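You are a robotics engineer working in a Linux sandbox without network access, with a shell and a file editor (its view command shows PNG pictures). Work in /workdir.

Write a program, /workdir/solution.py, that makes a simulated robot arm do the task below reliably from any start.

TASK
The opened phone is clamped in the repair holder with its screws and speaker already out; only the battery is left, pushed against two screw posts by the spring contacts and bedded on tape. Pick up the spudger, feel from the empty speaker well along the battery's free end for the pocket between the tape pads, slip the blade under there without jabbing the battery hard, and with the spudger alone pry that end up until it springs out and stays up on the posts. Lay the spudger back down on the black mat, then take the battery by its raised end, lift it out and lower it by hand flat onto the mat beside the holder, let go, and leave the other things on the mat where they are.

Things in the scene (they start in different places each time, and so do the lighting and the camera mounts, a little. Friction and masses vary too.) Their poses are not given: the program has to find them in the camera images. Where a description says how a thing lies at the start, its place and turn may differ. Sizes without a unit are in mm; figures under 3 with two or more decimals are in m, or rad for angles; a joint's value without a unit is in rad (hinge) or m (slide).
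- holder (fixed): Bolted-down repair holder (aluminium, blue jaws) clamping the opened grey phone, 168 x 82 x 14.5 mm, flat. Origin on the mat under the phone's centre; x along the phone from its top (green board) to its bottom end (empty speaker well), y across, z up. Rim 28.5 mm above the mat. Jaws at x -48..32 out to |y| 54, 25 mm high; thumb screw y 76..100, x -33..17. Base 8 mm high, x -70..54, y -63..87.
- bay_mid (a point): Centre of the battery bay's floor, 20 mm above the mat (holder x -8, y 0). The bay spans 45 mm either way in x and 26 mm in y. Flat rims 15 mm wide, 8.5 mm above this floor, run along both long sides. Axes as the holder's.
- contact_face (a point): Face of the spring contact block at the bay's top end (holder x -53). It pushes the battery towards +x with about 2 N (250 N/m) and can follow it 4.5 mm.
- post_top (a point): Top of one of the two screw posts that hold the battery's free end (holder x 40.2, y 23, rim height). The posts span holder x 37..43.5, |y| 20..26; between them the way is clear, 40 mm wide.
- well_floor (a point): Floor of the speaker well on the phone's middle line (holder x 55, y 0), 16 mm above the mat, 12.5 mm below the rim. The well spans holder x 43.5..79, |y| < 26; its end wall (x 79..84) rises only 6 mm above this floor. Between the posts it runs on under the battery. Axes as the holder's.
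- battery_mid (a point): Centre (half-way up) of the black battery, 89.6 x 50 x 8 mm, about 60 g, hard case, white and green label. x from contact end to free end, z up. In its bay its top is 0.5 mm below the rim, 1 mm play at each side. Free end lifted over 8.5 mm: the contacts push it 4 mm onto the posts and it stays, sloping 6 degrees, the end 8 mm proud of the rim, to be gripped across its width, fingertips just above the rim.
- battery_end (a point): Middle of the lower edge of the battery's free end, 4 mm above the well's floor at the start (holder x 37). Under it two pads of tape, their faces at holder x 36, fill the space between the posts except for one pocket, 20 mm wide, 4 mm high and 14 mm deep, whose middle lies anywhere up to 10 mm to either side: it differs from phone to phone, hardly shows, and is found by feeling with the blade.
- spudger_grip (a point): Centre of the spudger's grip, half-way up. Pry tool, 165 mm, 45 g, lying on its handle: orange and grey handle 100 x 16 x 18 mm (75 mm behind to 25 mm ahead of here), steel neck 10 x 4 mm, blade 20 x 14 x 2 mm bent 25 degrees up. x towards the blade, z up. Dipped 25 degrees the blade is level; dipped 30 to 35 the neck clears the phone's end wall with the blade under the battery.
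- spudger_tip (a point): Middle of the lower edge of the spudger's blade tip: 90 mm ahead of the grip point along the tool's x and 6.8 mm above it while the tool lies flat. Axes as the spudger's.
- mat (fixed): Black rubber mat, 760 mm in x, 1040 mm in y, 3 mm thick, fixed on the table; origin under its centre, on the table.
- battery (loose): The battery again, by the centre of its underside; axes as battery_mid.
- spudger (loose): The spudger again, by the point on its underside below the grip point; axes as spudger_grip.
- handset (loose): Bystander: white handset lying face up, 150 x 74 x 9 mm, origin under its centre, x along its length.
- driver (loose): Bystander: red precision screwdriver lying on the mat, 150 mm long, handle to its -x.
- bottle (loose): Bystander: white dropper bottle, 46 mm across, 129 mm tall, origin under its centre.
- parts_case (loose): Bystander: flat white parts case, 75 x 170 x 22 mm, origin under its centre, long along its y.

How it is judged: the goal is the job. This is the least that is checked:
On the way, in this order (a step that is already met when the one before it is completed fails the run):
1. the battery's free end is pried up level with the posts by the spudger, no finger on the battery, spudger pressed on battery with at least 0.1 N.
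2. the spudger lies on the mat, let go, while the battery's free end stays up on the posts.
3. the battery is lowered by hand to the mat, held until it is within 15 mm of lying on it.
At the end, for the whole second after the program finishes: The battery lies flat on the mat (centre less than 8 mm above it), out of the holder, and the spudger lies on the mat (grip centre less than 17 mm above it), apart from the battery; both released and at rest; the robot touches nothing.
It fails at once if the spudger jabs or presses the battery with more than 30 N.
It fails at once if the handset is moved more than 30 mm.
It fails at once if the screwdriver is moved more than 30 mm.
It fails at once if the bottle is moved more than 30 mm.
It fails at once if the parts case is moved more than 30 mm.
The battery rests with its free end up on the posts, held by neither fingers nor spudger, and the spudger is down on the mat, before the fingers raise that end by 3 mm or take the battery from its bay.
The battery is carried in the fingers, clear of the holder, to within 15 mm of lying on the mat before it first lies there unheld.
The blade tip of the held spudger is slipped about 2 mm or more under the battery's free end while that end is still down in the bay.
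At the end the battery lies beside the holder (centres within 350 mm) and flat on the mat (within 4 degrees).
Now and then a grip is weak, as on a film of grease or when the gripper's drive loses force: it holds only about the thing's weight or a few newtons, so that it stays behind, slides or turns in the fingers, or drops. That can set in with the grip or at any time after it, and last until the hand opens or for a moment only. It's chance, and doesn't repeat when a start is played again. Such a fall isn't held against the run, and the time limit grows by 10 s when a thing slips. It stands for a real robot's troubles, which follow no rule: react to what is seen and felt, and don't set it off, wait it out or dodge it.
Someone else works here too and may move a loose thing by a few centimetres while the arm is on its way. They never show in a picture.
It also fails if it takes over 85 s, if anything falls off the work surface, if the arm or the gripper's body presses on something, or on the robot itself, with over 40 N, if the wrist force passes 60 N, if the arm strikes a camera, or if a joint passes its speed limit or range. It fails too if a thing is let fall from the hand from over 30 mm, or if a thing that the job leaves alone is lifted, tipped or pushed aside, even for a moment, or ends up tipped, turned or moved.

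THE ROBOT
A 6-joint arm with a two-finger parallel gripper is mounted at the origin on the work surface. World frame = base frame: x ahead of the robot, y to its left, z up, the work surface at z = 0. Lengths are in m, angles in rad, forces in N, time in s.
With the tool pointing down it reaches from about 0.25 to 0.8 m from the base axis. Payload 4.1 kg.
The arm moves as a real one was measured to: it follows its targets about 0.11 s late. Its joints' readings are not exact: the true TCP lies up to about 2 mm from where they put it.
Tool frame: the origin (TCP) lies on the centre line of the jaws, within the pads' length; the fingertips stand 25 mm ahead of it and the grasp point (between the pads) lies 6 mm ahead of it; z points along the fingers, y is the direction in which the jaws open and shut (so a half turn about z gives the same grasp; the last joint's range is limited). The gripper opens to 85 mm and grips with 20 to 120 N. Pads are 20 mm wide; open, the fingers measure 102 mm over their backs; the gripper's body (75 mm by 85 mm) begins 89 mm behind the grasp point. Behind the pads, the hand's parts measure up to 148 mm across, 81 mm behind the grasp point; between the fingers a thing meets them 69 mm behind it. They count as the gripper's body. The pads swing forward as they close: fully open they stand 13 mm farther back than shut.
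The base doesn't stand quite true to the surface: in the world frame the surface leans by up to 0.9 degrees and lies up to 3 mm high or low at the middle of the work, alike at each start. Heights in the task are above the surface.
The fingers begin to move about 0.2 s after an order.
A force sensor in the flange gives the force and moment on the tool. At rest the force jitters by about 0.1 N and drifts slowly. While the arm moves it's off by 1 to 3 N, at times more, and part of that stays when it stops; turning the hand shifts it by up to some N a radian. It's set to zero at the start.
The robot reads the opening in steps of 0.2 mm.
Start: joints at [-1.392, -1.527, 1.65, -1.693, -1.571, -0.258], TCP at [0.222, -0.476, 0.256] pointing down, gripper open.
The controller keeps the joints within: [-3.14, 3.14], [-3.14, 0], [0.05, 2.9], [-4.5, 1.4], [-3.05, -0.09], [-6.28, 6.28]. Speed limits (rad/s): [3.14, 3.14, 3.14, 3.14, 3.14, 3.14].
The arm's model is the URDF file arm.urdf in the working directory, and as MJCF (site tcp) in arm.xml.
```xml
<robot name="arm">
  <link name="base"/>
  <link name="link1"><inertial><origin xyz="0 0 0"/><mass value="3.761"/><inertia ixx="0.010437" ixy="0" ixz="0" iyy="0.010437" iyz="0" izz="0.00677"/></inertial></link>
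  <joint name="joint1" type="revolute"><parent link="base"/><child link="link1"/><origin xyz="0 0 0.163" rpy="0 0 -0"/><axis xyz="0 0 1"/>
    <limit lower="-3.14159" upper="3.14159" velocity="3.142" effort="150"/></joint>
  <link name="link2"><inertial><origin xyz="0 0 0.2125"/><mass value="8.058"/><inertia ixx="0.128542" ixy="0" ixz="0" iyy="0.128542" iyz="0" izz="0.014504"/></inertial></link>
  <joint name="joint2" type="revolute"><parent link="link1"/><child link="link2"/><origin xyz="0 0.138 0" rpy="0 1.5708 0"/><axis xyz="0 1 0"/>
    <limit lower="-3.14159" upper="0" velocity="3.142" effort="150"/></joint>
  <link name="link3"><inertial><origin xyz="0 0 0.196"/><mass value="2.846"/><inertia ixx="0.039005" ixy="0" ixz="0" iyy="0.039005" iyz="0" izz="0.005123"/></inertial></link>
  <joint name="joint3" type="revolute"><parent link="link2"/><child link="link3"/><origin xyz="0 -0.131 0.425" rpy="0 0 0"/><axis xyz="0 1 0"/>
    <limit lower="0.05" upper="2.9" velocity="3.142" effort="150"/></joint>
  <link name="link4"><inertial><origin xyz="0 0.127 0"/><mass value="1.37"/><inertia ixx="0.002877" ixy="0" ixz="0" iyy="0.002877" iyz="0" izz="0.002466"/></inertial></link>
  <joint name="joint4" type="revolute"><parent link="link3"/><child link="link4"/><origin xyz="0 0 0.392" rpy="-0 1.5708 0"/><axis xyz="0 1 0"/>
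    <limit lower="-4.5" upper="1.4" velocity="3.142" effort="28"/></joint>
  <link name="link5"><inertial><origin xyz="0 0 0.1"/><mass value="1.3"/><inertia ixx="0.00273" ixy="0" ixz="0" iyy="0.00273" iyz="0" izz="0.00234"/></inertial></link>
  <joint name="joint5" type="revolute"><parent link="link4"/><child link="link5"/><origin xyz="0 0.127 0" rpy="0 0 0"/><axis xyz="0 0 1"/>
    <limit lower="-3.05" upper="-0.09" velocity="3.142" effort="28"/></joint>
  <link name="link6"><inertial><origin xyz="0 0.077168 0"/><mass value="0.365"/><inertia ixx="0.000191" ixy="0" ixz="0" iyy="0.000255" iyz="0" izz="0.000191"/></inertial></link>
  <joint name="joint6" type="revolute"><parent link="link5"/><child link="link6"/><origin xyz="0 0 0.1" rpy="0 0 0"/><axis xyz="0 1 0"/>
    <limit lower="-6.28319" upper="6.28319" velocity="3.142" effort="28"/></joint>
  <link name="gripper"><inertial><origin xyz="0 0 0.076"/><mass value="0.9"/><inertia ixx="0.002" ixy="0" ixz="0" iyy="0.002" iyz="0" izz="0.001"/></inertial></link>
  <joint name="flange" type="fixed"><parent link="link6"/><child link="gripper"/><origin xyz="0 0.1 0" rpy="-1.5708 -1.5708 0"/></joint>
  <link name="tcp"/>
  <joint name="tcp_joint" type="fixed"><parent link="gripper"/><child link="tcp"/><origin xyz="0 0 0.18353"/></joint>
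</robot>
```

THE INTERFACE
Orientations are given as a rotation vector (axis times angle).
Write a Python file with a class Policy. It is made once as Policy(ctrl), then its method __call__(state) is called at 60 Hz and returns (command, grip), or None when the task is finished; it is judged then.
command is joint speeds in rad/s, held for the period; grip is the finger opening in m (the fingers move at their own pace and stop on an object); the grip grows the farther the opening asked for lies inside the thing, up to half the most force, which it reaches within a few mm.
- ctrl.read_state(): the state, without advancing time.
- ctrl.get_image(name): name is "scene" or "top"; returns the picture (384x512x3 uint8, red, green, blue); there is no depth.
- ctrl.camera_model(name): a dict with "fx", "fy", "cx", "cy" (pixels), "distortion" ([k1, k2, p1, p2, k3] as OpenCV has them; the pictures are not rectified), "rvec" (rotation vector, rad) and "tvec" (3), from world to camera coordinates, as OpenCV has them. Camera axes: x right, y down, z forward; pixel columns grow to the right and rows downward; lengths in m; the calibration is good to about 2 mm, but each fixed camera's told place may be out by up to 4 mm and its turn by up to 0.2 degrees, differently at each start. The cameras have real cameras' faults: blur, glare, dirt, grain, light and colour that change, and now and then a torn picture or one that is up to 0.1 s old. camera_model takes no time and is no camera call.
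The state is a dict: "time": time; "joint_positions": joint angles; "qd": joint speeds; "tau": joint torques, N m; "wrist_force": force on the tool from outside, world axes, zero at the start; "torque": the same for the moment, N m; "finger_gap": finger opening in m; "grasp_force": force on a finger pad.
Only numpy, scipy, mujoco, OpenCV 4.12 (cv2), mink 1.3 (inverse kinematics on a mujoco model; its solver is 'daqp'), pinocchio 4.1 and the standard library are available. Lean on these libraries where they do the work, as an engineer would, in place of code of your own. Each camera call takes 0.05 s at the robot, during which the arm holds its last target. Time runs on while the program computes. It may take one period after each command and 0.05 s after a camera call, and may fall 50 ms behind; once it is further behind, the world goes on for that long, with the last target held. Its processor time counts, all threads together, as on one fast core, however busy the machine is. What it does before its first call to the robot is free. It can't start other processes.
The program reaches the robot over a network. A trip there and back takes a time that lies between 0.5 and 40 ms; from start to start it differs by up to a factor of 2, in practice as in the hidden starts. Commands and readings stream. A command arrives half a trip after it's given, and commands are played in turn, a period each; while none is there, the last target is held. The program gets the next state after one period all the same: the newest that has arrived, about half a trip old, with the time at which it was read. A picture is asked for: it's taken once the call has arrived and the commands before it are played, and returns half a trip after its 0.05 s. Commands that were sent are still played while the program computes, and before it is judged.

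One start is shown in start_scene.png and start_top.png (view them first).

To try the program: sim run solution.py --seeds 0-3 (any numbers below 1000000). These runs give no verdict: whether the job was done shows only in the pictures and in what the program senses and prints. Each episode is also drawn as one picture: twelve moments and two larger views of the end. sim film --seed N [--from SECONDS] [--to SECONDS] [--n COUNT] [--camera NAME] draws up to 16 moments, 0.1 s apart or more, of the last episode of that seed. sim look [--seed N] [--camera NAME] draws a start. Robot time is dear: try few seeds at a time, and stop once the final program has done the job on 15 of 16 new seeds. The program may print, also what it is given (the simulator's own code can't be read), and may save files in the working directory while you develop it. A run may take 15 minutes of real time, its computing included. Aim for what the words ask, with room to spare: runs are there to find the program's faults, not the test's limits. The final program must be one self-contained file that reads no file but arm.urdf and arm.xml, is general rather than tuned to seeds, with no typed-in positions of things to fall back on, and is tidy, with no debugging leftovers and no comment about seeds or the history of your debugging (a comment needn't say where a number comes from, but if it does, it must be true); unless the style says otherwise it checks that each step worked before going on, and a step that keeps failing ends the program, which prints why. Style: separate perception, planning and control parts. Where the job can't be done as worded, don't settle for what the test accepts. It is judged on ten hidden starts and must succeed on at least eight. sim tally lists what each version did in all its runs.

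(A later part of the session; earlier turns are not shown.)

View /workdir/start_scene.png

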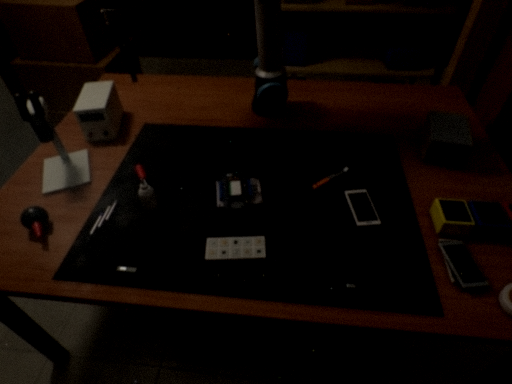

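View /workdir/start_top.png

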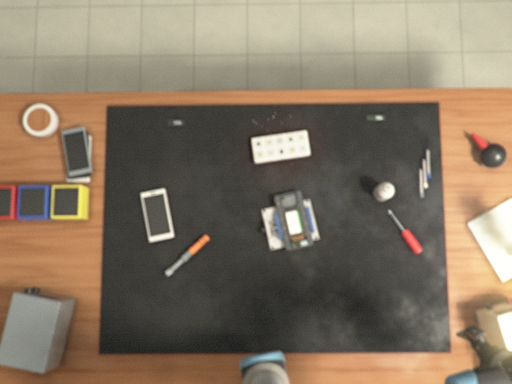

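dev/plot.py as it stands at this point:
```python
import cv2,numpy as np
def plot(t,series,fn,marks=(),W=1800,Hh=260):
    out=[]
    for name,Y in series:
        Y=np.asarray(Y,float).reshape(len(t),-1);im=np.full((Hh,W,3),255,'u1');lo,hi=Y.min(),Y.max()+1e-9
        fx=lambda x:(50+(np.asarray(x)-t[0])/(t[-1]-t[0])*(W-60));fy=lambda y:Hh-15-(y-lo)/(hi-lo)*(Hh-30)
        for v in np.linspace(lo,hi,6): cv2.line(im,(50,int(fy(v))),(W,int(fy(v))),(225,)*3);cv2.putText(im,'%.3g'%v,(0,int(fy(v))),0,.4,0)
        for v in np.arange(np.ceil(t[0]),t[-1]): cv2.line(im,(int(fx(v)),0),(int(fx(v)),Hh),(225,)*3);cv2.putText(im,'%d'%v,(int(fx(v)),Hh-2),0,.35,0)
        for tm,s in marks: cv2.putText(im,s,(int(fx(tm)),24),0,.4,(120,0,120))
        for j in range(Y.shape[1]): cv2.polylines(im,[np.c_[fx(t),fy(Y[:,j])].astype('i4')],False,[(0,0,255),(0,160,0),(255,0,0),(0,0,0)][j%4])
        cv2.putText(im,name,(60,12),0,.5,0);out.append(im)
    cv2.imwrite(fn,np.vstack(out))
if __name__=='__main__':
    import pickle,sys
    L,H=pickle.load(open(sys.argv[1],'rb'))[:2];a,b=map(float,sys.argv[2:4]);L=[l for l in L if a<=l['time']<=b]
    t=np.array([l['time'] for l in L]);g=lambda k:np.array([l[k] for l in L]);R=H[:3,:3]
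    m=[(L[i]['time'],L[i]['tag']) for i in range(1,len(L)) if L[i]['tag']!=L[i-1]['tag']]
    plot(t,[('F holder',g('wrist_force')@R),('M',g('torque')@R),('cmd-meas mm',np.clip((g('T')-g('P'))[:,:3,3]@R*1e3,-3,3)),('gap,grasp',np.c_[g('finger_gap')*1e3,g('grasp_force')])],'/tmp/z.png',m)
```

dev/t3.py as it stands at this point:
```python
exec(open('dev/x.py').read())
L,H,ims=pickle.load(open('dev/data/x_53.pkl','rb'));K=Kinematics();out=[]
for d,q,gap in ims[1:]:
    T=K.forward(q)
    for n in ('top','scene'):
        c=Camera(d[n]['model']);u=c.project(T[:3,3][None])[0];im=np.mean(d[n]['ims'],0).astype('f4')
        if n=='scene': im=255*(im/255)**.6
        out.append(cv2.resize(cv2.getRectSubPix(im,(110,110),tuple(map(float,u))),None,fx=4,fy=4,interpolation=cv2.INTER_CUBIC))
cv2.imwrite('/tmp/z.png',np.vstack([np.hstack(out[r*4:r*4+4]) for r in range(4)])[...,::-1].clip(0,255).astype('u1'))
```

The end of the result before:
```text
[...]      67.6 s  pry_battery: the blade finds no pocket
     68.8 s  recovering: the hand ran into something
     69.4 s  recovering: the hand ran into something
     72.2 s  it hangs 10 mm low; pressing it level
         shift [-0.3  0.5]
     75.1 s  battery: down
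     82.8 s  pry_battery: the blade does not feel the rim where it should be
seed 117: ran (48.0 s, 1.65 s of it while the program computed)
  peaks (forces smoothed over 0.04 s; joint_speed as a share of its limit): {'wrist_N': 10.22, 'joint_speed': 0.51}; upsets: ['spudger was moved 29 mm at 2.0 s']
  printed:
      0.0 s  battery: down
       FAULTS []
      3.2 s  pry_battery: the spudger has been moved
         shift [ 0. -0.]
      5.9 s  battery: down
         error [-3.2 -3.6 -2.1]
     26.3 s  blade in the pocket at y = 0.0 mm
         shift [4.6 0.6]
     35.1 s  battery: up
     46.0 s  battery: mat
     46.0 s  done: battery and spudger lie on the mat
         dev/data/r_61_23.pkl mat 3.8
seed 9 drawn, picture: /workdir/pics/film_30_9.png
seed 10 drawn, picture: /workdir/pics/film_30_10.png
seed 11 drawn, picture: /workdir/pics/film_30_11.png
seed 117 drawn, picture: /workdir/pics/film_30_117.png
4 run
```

```bash
cd /workdir; cat > dev/crops.py <<'E'
exec(open('solution.py').read())
import pickle,sys
rows=[]
for f in sys.argv[1:]:
    L,H,I=pickle.load(open('dev/data/r_%s.pkl'%f,'rb'));out=[]
    print(f,[(round(l['time']),round(l['finger_gap']*1e3,1)) for l in L[::150] if l['grasp_force']>30])
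    for t,n,m,im,hid in I:
        if t<8: continue
        u=Camera(m).project(apply(H,[[.06,0,0]]))[0];im=im.astype('f4')
        if n=='scene': im=255*(im/255)**.55
        c=cv2.resize(cv2.getRectSubPix(im,(130,130),tuple(map(float,u))),None,fx=2.5,fy=2.5,interpolation=cv2.INTER_CUBIC).clip(0,255).astype('u1');cv2.putText(c,'%.1f'%t,(3,15),0,.5,(0,255,0));out.append(c)
    out=(out+[0*c]*12)[:12];rows+=[np.hstack(out[:6]),np.hstack(out[6:])]
cv2.imwrite('/tmp/z.png',np.vstack(rows)[...,::-1])
E
python dev/crops.py 60_-19 48_3 46_5; sim film --seed 9 --from 19.4 --to 21 --n 12 --camera scene;  sim film --seed 11 --from 9.5 --to 11 --n 12 --camera scene
```

View /tmp/z.png

View /workdir/pics/film_30_9.png

```text
60_-19 [(12, 11.5), (15, 11.5), (17, 11.5), (20, 11.5), (33, 12.4), (35, 12.4), (38, 12.4), (46, 11.5), (49, 11.5), (51, 11.5), (54, 11.0), (56, 11.0)]
48_3 [(6, 11.5), (9, 11.5), (11, 11.5), (27, 11.9), (30, 11.9), (38, 11.5), (40, 11.5), (43, 11.5), (45, 11.5), (48, 11.5), (50, 11.5), (53, 11.5), (55, 11.5), (63, 44.7), (66, 44.7)]
46_5 [(6, 11.5), (9, 11.5), (20, 13.3), (22, 13.3), (25, 13.3), (27, 13.3), (30, 13.3), (32, 13.3), (35, 13.3), (37, 13.3), (40, 13.3), (50, 13.3), (53, 13.3), (55, 13.3), (58, 13.3), (60, 13.3), (63, 13.3), (65, 13.3), (68, 13.3), (70, 13.1), (73, 13.1), (81, 13.3), (84, 13.3)]
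picture: /workdir/pics/part_0_9.png
picture: /workdir/pics/part_1_11.png
```

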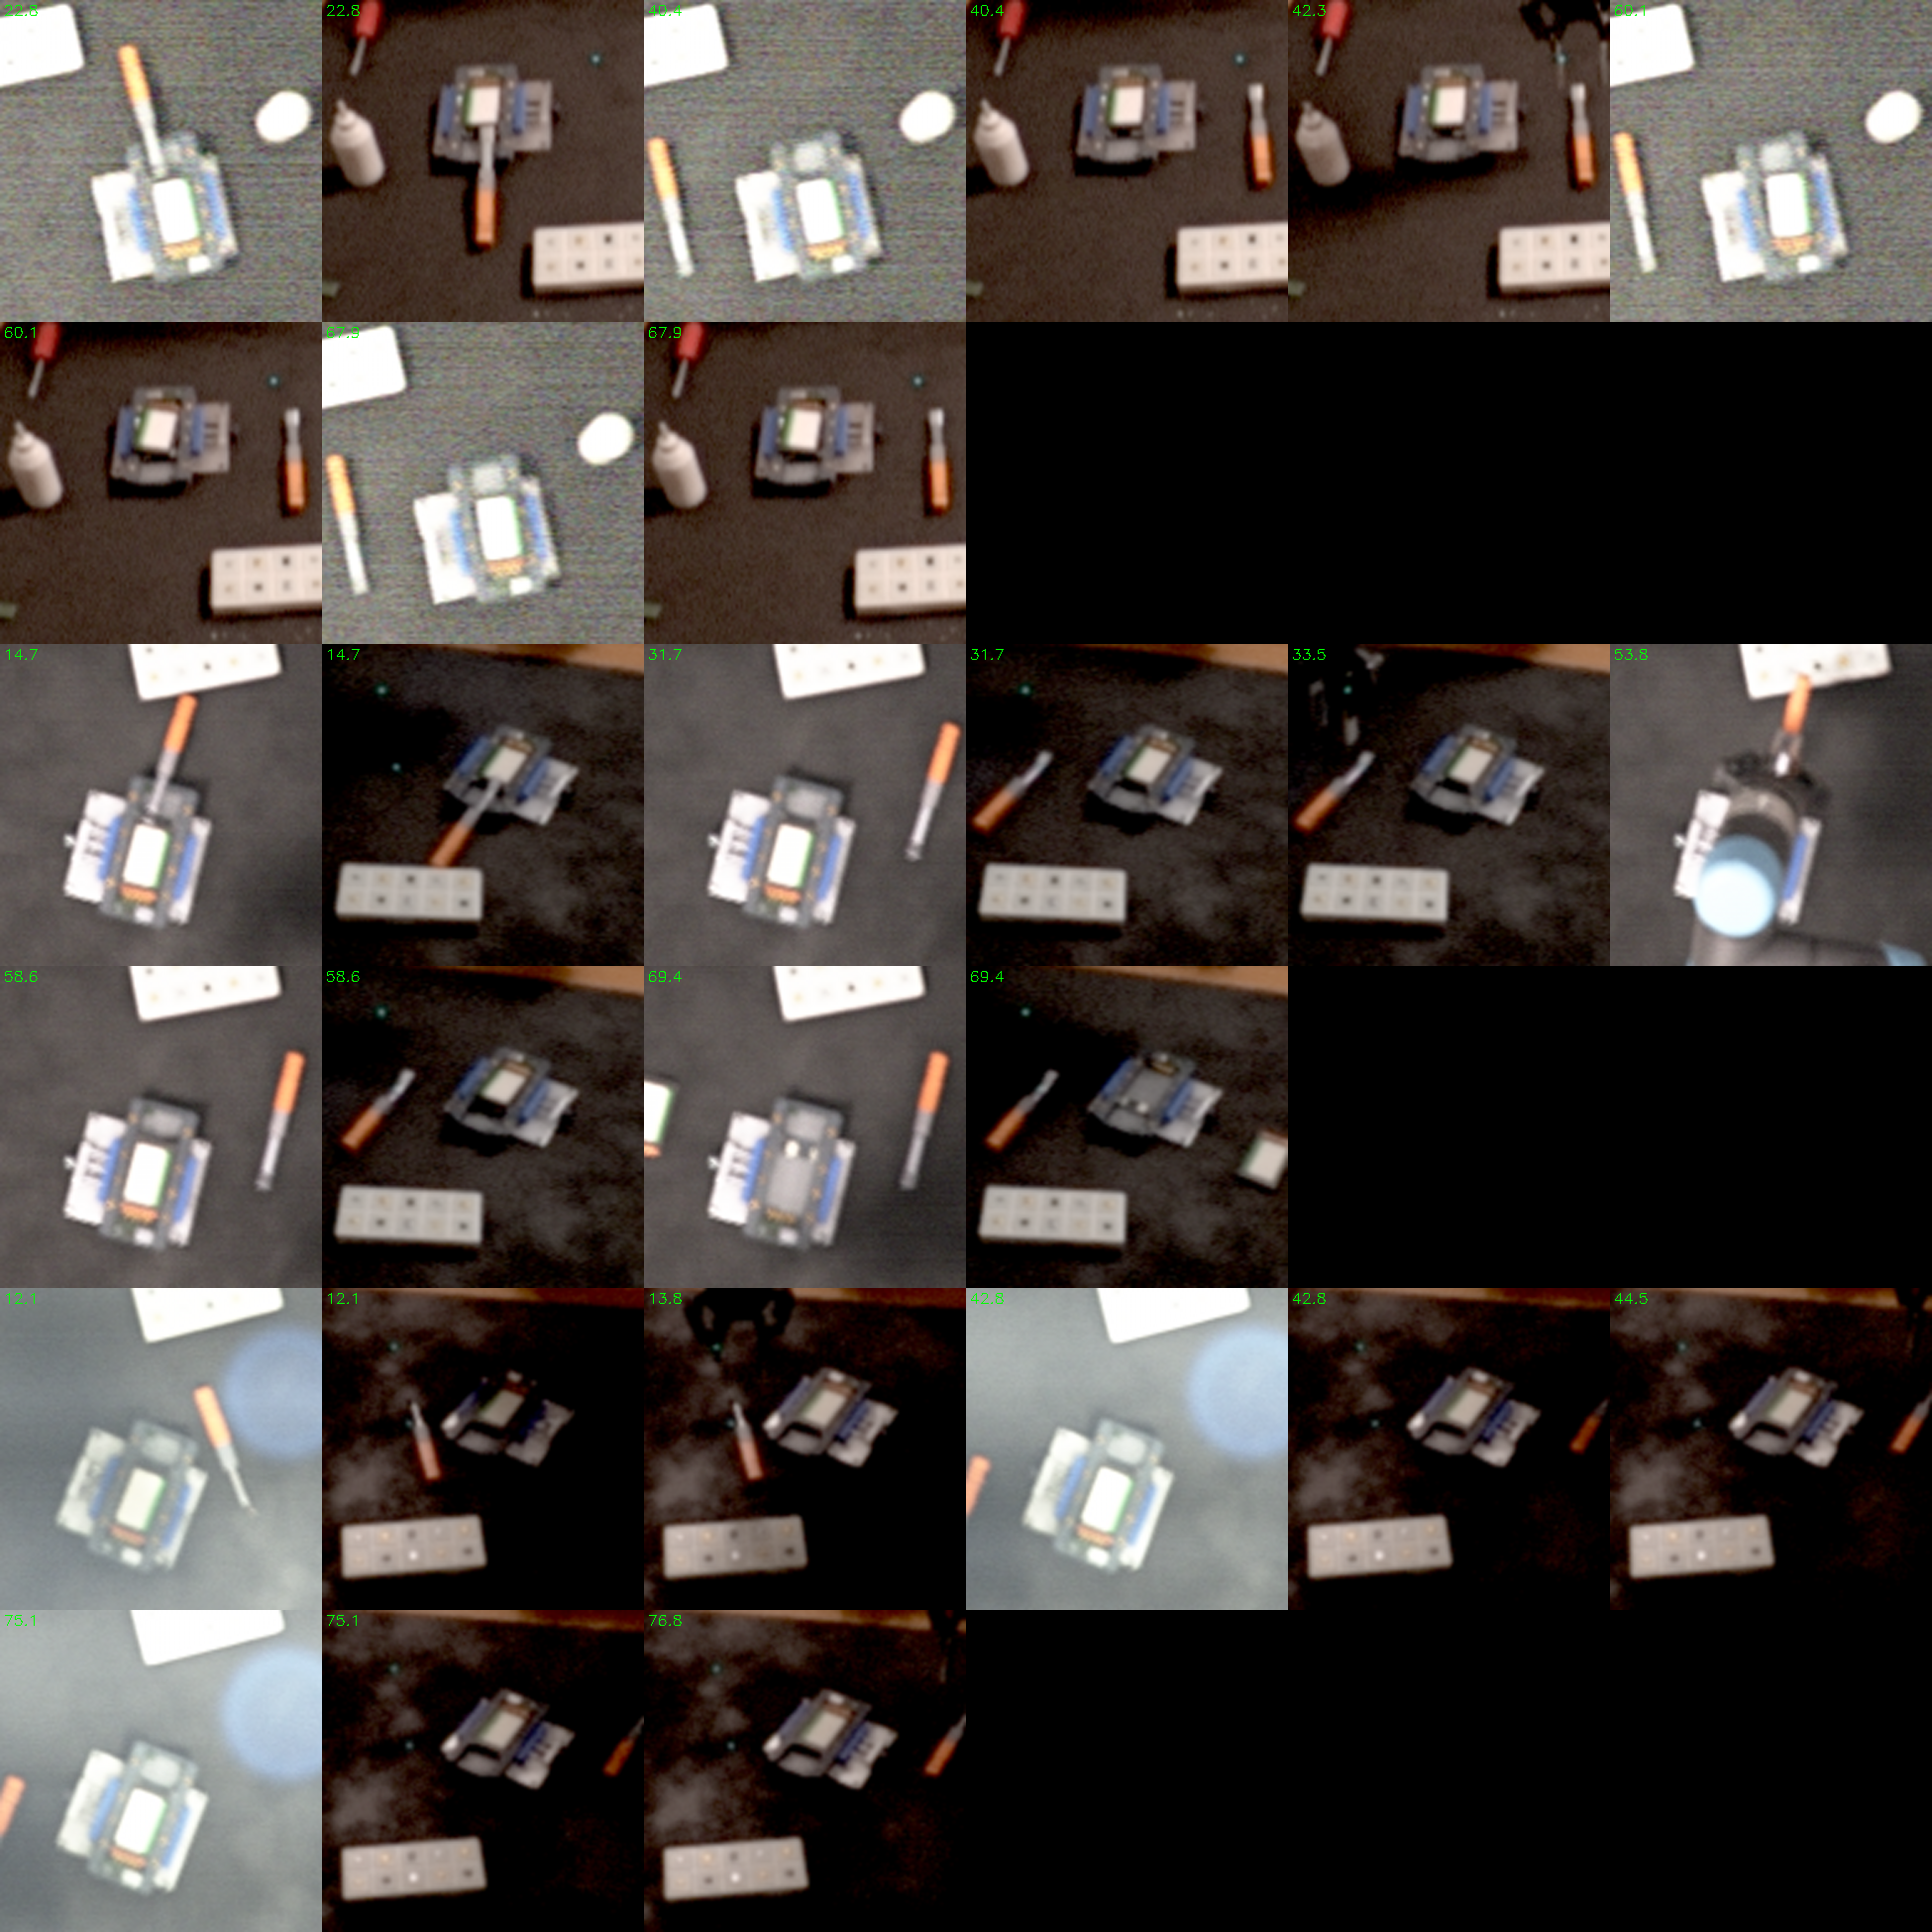

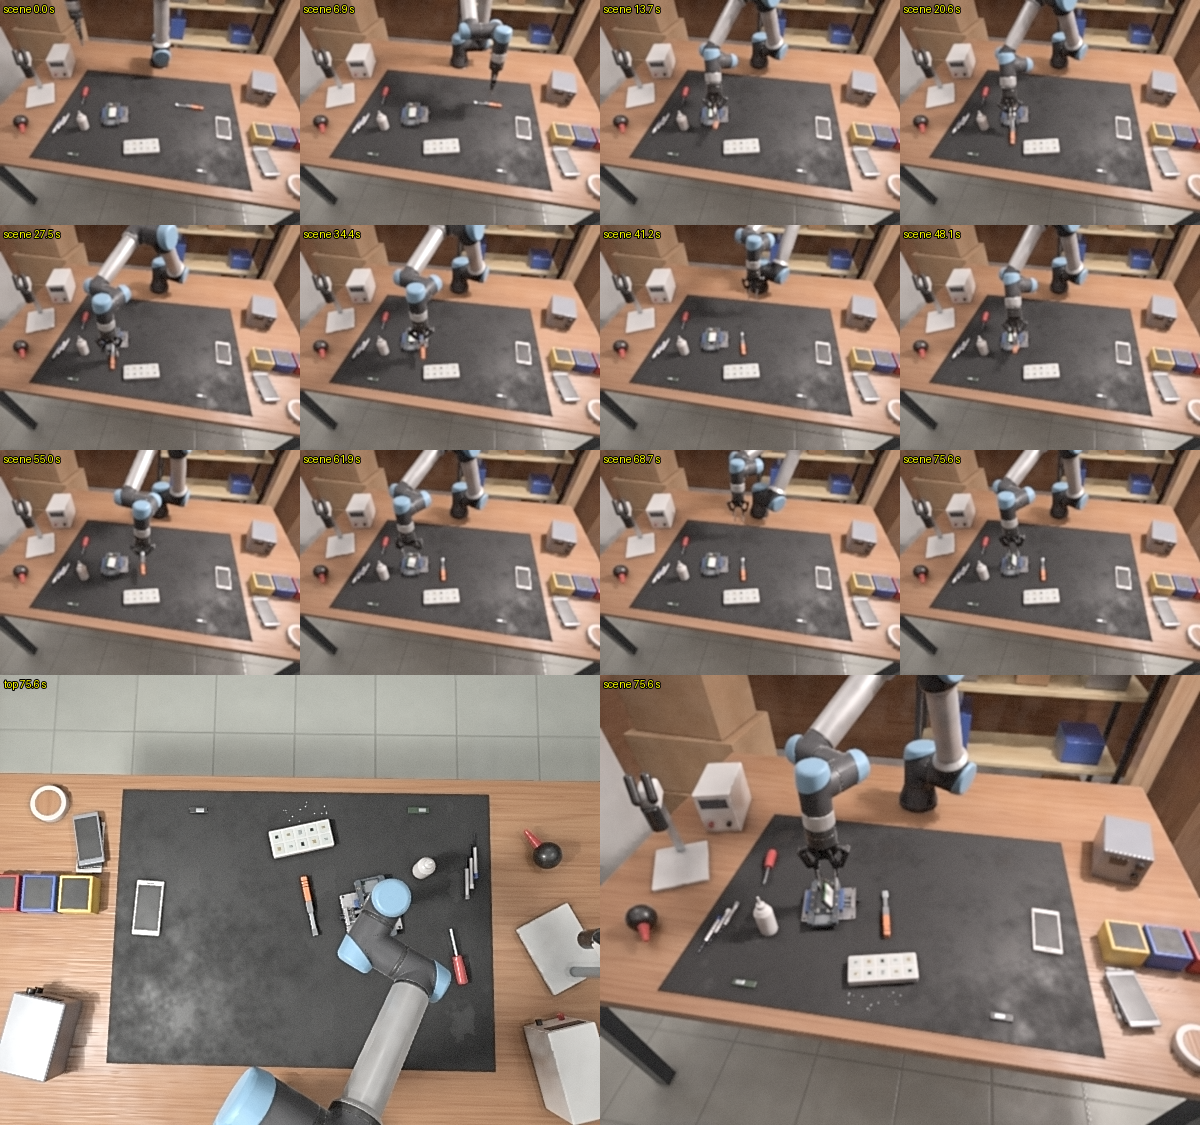

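```bash
cd /workdir; python dev/plot.py dev/data/r_60_-19.pkl 43 75; cp /tmp/z.png /tmp/z1.png;python dev/plot.py dev/data/r_48_3.pkl 9 32
```

View /tmp/z1.png

View /tmp/z.png

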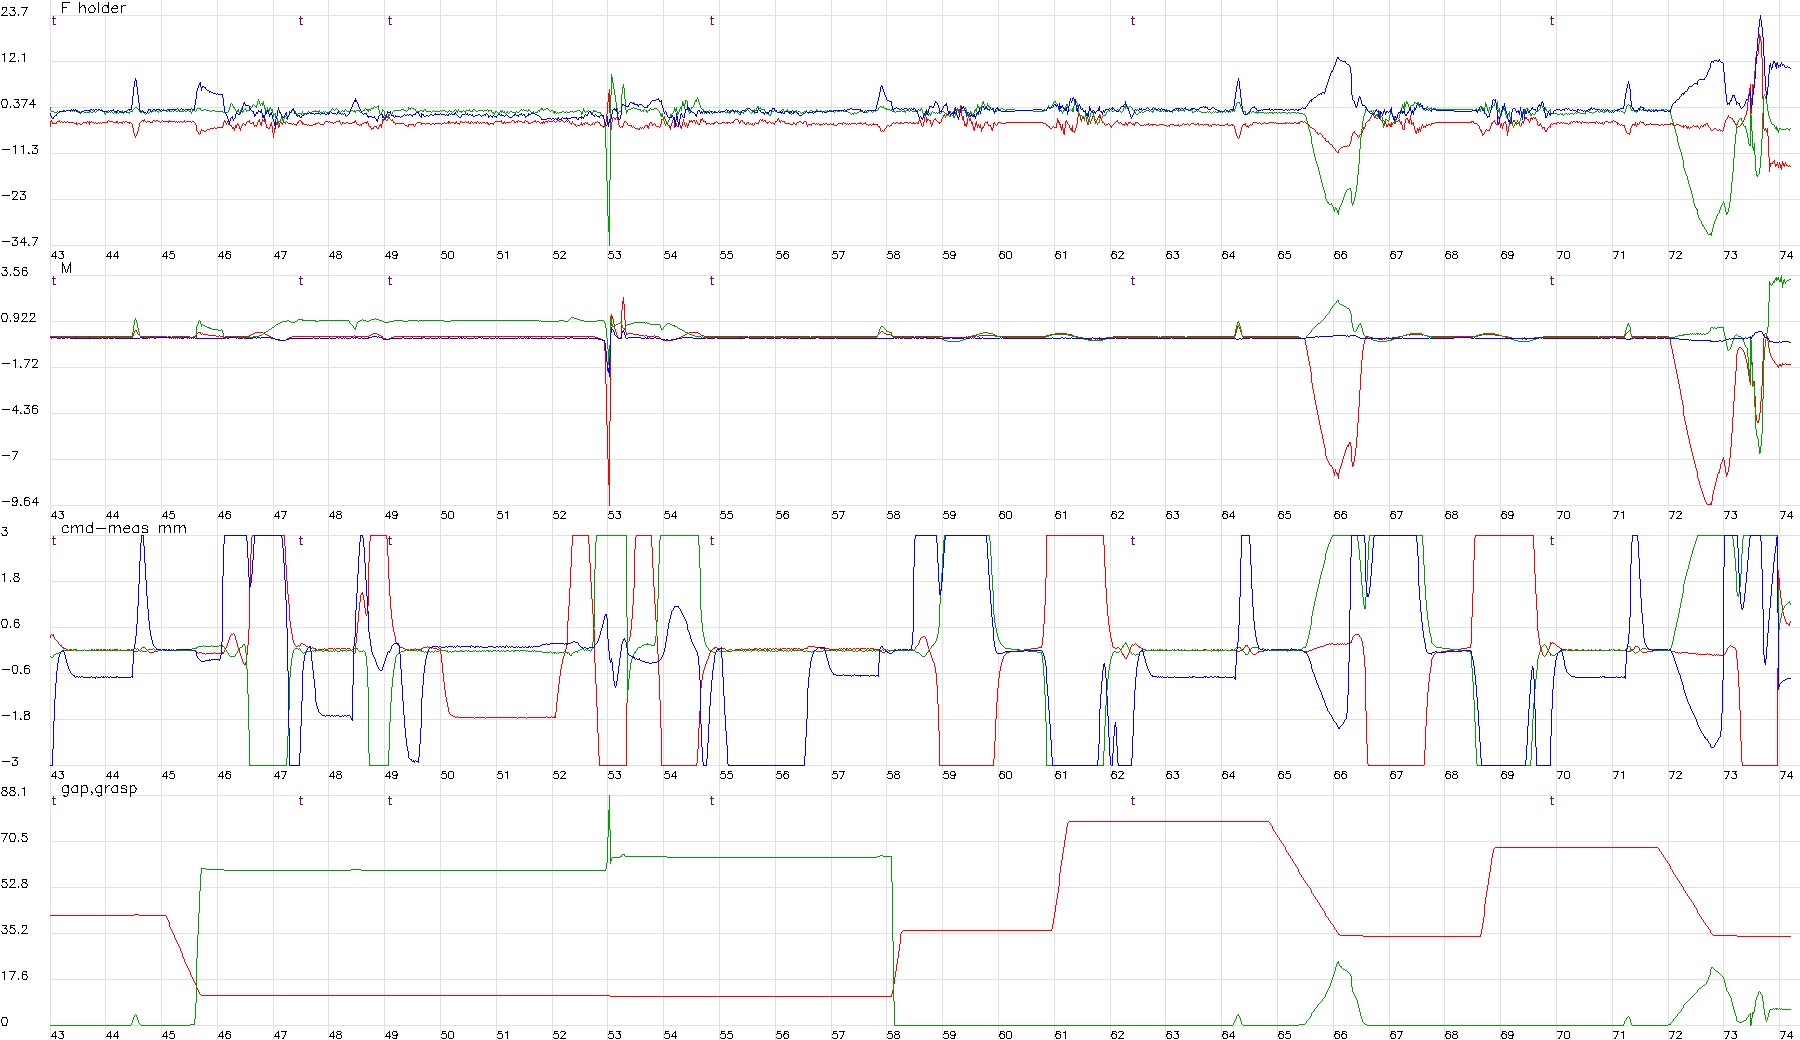

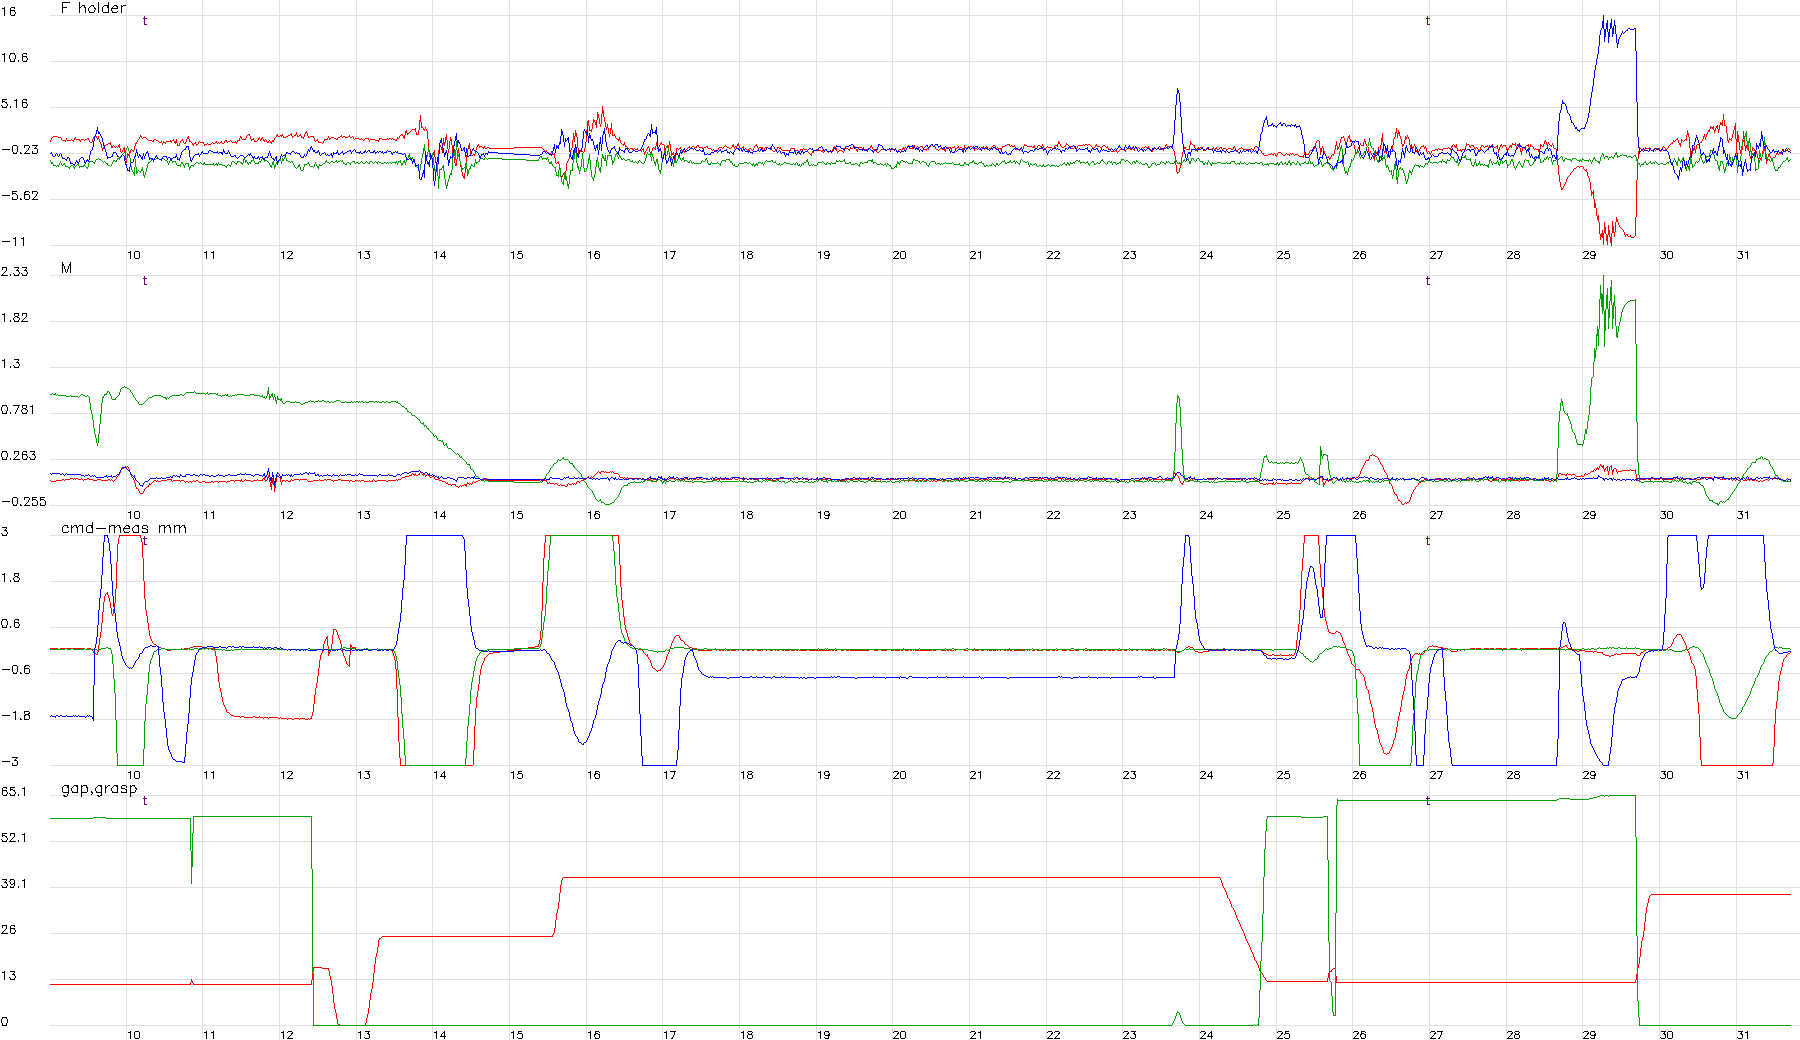

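```bash
cd /workdir; cat > dev/t8.py <<'E'
exec(open('solution.py').read())
import pickle,glob
np.set_printoptions(precision=1,suppress=True,linewidth=220)
MODELS={'cur':BATTERY,'one':[(-44.8,-38,-23,23,8,8,0),(-33,35,-20,22,8,8,0)],'case+one':[BATTERY[0],BATTERY[1],(-33,35,-20,22,8,8,0)],
 'halo':[BATTERY[1],(-36,38,-23,25,8,8,0),(-33,35,-20,22,8,8,0)]}
for f in sorted(glob.glob('dev/data/r_*.pkl')):
    L,H,I=pickle.load(open(f,'rb'));print(f)
    for name,M in MODELS.items():
        row=[]
        for t,n,m,im,hid in I:
            v=View(Camera(m),im.astype('f4'),hid);B=H@BATTERY_IN_BAY
            u=v.camera.project(B[:3,3][None])[0].astype(int)
            if n!='top' or hid[u[1]-12:u[1]+12,u[0]-9:u[0]+9].any(): continue
            T,q=refine(v,[(M,np.eye(4))],np.array(flat(B))+[.002,.002,.05],B[2,3],[(HOLDER,H)]);D=np.linalg.inv(B)@T
            row.append('(%4.1f %4.1f %4.1f|%.2f)'%(D[0,3]*1e3,D[1,3]*1e3,np.degrees(yaw_of(D)),q))
        print('  %-9s'%name,*row)
E
OPENBLAS_NUM_THREADS=1 python dev/t8.py
cat > dev/t9.py <<'E'
exec(open('solution.py').read())
import pickle,glob
np.set_printoptions(precision=3,suppress=True,linewidth=220)
BODY=[(25,72,-5,5,-2,2,STEEL),(-5,25,-8,8,-9,9,0),(-75,-5,-8,8,-9,9,0)];BL=[(0,20,-7,7,0,2,0)]
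def parts(r):
    R=pose((0,0,.0085),roll=r);return [(BL,R@pose((.072,0,-.0016),pitch=-np.radians(25))),(BODY,R)]
class C:
    def camera_model(s,n): return M[n]
for f in ['46_5','48_3','60_-19','54_-19','52_23','49_20']:
    L,H,I=pickle.load(open(f'dev/data/r_{f}.pkl','rb'));M={n:m for t,n,m,_,_ in I};P=Perception(C());print(f)
    V=[(t,n,View(Camera(m),im.astype('f4'),hid)) for t,n,m,im,hid in I];P.find_fixtures(V[0][2])
    for (t,n,v),(t2,n2,v2) in zip(V,V[1:]):
        if n!='top' or n2!='scene': continue
        S=P.find_spudger(v)
        if S is None: continue
        S2=P.sight_spudger(v2,S);S2=S if S2 is None else S2
        e=[np.array([1-refine(w,parts(r),flat(T),MAT_TOP)[1] for r in np.arange(4)*np.pi/2]) for w,T in((v,S),(v2,S2))]
        print('  %.1f'%t,e[0]/e[0].min(),e[1]/e[1].min())
E
OPENBLAS_NUM_THREADS=1 python dev/t9.py
```

```text
dev/data/r_43_-23.pkl
  cur       ( 1.0  1.4 -0.0|0.91) ( 1.0  1.4 -0.1|0.92) ( 4.5  1.2 -0.8|0.91) (-1.6 -4.5  3.5|0.68)
  one       ( 0.2  0.7 -0.0|0.90) ( 0.4  0.7 -0.1|0.91) ( 4.1 -0.0 -0.9|0.91) ( 0.8 -2.2  3.2|0.63)
  case+one  ( 0.9  0.6 -0.1|0.91) ( 1.0  0.6 -0.2|0.92) ( 4.5 -0.1 -1.0|0.91) (-1.4 -2.3  3.4|0.64)
  halo      ( 0.5  0.6  0.0|0.91) ( 0.7  0.6 -0.1|0.92) ( 4.0 -0.0 -0.8|0.92) ( 1.3 -2.3  3.4|0.65)
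dev/data/r_46_5.pkl
  cur       ( 0.4  1.4  0.1|0.89) (-0.5 -0.9 -0.6|0.95) ( 0.2  0.4  0.5|0.89) ( 0.3  1.8  0.1|0.88)
  one       ( 0.3  1.1 -0.5|0.90) (-0.7 -0.1 -0.6|0.89) (-0.6 -0.7  0.8|0.89) (-0.2  0.4 -0.1|0.89)
  case+one  ( 0.5  0.9 -0.4|0.89) (-0.3  0.4  0.2|0.92) ( 0.0 -0.6  0.5|0.89) ( 0.2  0.3 -0.0|0.88)
  halo      ( 0.5  1.0 -0.4|0.90) (-0.2  0.3 -0.5|0.94) (-0.4 -0.6  0.6|0.89) (-0.1  0.4 -0.1|0.88)
dev/data/r_48_3.pkl
  cur       ( 1.1  1.4 -0.1|0.92) ( 0.9  1.3 -0.1|0.90) ( 1.1  1.3 -0.1|0.93) ( 4.3  2.0  0.2|0.92) ( 0.2 -0.6 -4.8|0.69)
  one       ( 0.5  1.4 -0.2|0.91) ( 0.6  1.4 -0.5|0.90) ( 0.5  1.4 -0.2|0.91) ( 4.2  1.4  0.0|0.92) (-0.8 -1.4 -4.0|0.64)
  case+one  ( 1.3  1.2  0.1|0.93) ( 1.1  1.3  0.1|0.91) ( 1.3  1.3  0.1|0.93) ( 4.5  1.3  0.0|0.92) ( 0.2 -1.1 -4.8|0.69)
  halo      ( 0.9  1.3 -0.1|0.93) ( 0.9  1.3 -0.2|0.92) ( 1.0  1.3 -0.1|0.93) ( 4.1  1.4  0.1|0.93) ( 0.3 -1.4 -4.3|0.67)
dev/data/r_49_20.pkl
  cur       ( 0.6 -0.2 -0.4|0.96) ( 1.4 -1.2 -0.4|0.96) ( 5.0 -0.1  1.0|0.97) ( 6.7 -3.4  3.0|0.66)
  one       ( 0.2  0.7 -0.2|0.93) ( 1.4 -0.0  0.3|0.88) ( 4.8  0.7  0.4|0.94) ( 9.4 -3.2  1.9|0.65)
  case+one  ( 1.2  0.4 -0.2|0.95) ( 1.6  0.1  0.8|0.91) ( 5.3  0.7  1.0|0.95) ( 7.1 -3.3  2.5|0.67)
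  halo      ( 0.7  0.5 -0.5|0.95) ( 2.0  0.7  1.0|0.93) ( 4.8  0.7  1.3|0.96) ( 8.3 -3.4  2.3|0.66)
dev/data/r_52_23.pkl
  cur       ( 1.0  1.1  0.4|0.92) ( 4.3  1.9  1.4|0.92) ( 1.3 -1.8  0.4|0.68)
  one       ( 0.4  0.8  0.3|0.92) ( 4.2  1.5  1.2|0.92) ( 0.2 -2.3 -0.1|0.58)
  case+one  ( 1.2  0.7  0.5|0.93) ( 4.4  1.4  1.3|0.93) ( 1.2 -2.2  0.4|0.68)
  halo      ( 0.8  0.8  0.4|0.93) ( 4.2  1.5  1.2|0.93) ( 1.8 -2.5 -0.1|0.65)
dev/data/r_54_-19.pkl
  cur       ( 0.3 -0.2 -0.5|0.98) ( 4.8 -0.9 -1.1|0.98) ( 5.0 -1.3 -0.8|0.97) ( 0.7 -0.6 -0.8|0.61)
  one       ( 0.2  1.4 -0.7|0.93) ( 4.7  0.7 -1.0|0.93) ( 4.9  0.3 -0.8|0.93) ( 6.6 -1.1 -0.9|0.61)
  case+one  ( 0.4  0.9 -1.0|0.96) ( 4.9  0.2 -1.3|0.95) ( 5.1 -0.1 -1.3|0.95) (-2.5 -0.8 -0.7|0.56)
  halo      ( 0.5  0.7 -0.4|0.97) ( 4.8  0.2 -0.9|0.96) ( 5.0 -0.3 -0.7|0.96) ( 5.9 -1.2 -1.0|0.63)
dev/data/r_54_-9.pkl
  cur       ( 1.0 -0.0  0.0|0.97) ( 1.0 -0.0  0.0|0.97) ( 5.1 -0.5 -0.6|0.97) ( 1.3 -3.0 -1.0|0.64)
  one       ( 0.8  1.3 -0.2|0.95) ( 0.8  1.3 -0.1|0.94) ( 4.9  1.1 -0.6|0.95) ( 5.8 -2.8 -1.2|0.64)
  case+one  ( 1.3  1.1 -0.1|0.96) ( 1.2  1.0  0.0|0.96) ( 5.2  0.8 -0.9|0.96) (-0.3 -2.6 -1.2|0.61)
  halo      ( 1.2  1.0 -0.0|0.97) ( 1.2  1.0  0.1|0.97) ( 4.9  0.7 -0.4|0.97) ( 5.7 -3.0 -1.3|0.66)
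dev/data/r_56_-11.pkl
  cur       ( 1.2  1.7  0.1|0.89) ( 1.5 -0.6  0.3|0.96) ( 5.3  0.1 -0.8|0.93) (-1.3 -3.1  1.3|0.70)
  one       ( 0.0  0.4 -0.1|0.90) ( 1.2  0.3 -0.2|0.92) ( 5.1  0.1 -1.2|0.94) ( 0.5 -3.0  0.1|0.68)
  case+one  ( 1.0  0.2 -0.0|0.89) ( 1.7  0.2  0.0|0.95) ( 5.5 -0.1 -1.3|0.93) (-1.8 -2.9  0.5|0.68)
  halo      ( 0.1  0.3 -0.1|0.89) ( 1.8  0.2  0.1|0.95) ( 5.1 -0.0 -1.1|0.94) ( 1.4 -2.9  0.7|0.70)
dev/data/r_58_16.pkl
  cur       ( 0.8 -0.7 -0.2|0.95) ( 0.8 -0.8 -0.3|0.95) ( 4.9  0.2  0.8|0.93) (-1.7 -8.1 -0.6|0.61) (-2.0 -7.7 -0.6|0.61) (-2.4 -8.1  0.4|0.62) (-1.9 -7.9 -0.2|0.62)
  one       ( 0.5  0.4 -0.1|0.92) ( 0.5  0.4 -0.2|0.92) ( 4.6  0.9  0.5|0.92) (-1.2 -6.1 -1.3|0.51) (-1.5 -5.9 -1.1|0.51) (-1.5 -6.2 -0.1|0.51) (-0.9 -6.1 -0.9|0.53)
  case+one  ( 1.1  0.1 -0.3|0.94) ( 1.0  0.1 -0.3|0.94) ( 5.0  0.7  0.5|0.93) (-1.8 -6.3 -0.6|0.56) (-2.3 -6.1 -0.3|0.56) (-2.5 -6.4  0.8|0.56) (-1.8 -6.3 -0.1|0.58)
  halo      ( 0.8  0.1 -0.1|0.95) ( 0.8  0.1 -0.2|0.95) ( 4.5  0.7  0.9|0.94) (-1.0 -6.2 -1.3|0.54) (-1.6 -6.0 -1.0|0.53) (-1.5 -6.3 -0.0|0.53) (-0.7 -6.3 -0.8|0.56)
dev/data/r_60_-19.pkl
  cur       ( 1.3  2.3  0.1|0.85) ( 1.1  2.2  0.2|0.83) ( 0.8  1.9 -0.0|0.81) ( 0.9  1.9 -0.2|0.84) ( 6.0 -2.4 -6.2|0.81) ( 5.1 -1.0 -3.8|0.83)
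  one       ( 0.5  0.6 -0.1|0.86) ( 0.4  0.4  0.0|0.84) ( 0.5  0.2 -0.4|0.83) ( 0.3  0.2 -0.5|0.85) ( 6.1 -4.0 -6.6|0.81) ( 4.9 -2.6 -4.0|0.83)
  case+one  ( 0.9  0.5 -0.3|0.85) ( 0.8  0.4 -0.1|0.83) ( 0.6  0.2 -0.4|0.81) ( 0.4  0.2 -0.5|0.84) ( 5.7 -3.8 -6.5|0.81) ( 4.8 -2.5 -4.1|0.83)
  halo      ( 0.4  0.6 -0.1|0.86) ( 0.4  0.5  0.0|0.84) ( 0.4  0.2 -0.4|0.83) ( 0.2  0.3 -0.5|0.86) ( 6.1 -4.0 -6.5|0.82) ( 5.1 -2.6 -4.1|0.84)
dev/data/r_61_23.pkl
  cur       ( 0.6 -0.3 -0.3|0.98) ( 0.6 -0.3 -0.3|0.98) ( 5.1  0.4  0.6|0.97) (-0.1 -0.8 -2.0|0.60)
  one       ( 0.4  1.5  0.1|0.90) ( 0.3  1.5  0.1|0.90) ( 4.9  1.8  0.5|0.91) ( 4.2 -0.3 -2.7|0.59)
  case+one  ( 0.8  1.2  0.6|0.93) ( 0.7  1.2  0.6|0.93) ( 5.0  1.8  1.2|0.93) ( 2.0 -0.1 -2.9|0.61)
  halo      ( 0.9  1.3  0.7|0.95) ( 0.9  1.3  0.7|0.95) ( 5.0  1.7  1.1|0.94) ( 3.7 -0.3 -3.1|0.60)
dev/data/r_64_13.pkl
  cur       ( 0.7 -0.0 -0.0|0.98) ( 5.2  0.8  0.3|0.98) ( 8.5 -3.5  1.2|0.61)
  one       ( 0.4  2.5  0.1|0.90) ( 4.9  3.6 -0.7|0.90) (10.4 -3.2  0.2|0.59)
  case+one  ( 0.8  1.9  0.9|0.94) ( 5.1  2.5  0.9|0.94) ( 8.8 -3.4  0.8|0.62)
  halo      ( 0.9  1.9  1.1|0.95) ( 5.2  2.3  0.3|0.95) ( 9.5 -3.6  0.9|0.61)
46_5
  0.1 [1.    2.975 1.047 3.107] [1.    1.691 1.066 1.545]
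  12.1 [1.251 1.135 1.253 1.   ] [1.    1.555 1.015 1.563]
  42.8 [1.046 1.073 1.005 1.   ] [1.    3.172 1.006 3.181]
  75.1 [1.19  1.042 1.171 1.   ] [1.008 3.4   1.    3.398]
48_3
  0.1 [1.    2.31  1.019 2.538] [1.    1.832 1.013 1.762]
  31.7 [1.    2.256 1.024 2.16 ] [1.    1.794 2.163 1.953]
  58.6 [1.    2.238 1.012 2.249] [1.    2.13  3.021 2.155]
  69.4 [1.009 2.492 1.    2.407] [1.    2.183 2.207 2.259]
60_-19
  0.1 [1.041 1.893 1.    2.   ] [1.    1.565 6.143 6.627]
  5.0 [1.025 1.75  1.    1.819] [1.    1.314 4.123 3.516]
  22.8 [1.067 1.    1.064 1.107] [1.171 1.    1.08  1.082]
  40.4 [1.    1.776 1.002 1.699] [1.    3.994 3.409 5.031]
  60.1 [1.    1.87  1.003 1.746] [1.    4.252 3.278 5.494]
  67.9 [1.    1.901 1.003 1.775] [1.    4.294 3.352 5.615]
54_-19
  0.0 [1.004 2.107 1.    2.233] [1.097 1.001 1.096 1.   ]
  30.9 [1.078 7.865 1.    7.871] [1.    2.411 1.124 2.364]
  38.0 [1.08  7.675 1.    7.62 ] [1.    2.605 1.066 2.561]
  48.5 [1.082 7.709 1.    7.638] [1.    2.816 1.101 2.76 ]
52_23
  0.1 [1.    3.101 1.062 3.606] [ 1.     2.1   10.558  7.058]
  27.6 [1.024 1.818 1.    1.746] [1.    2.87  1.3   2.825]
  38.2 [1.011 1.683 1.    1.639] [1.    2.832 1.305 2.784]
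49_20
  0.0 [1.    6.926 1.037 7.272] [1.345 1.284 1.214 1.   ]
  4.0 [1.    4.691 1.055 4.7  ] [1.324 1.638 1.097 1.   ]
  28.7 [1.109 2.902 1.    2.667] [1.    4.19  4.226 4.211]
  38.9 [1.187 2.852 1.    2.597] [1.    4.097 4.196 4.156]
```

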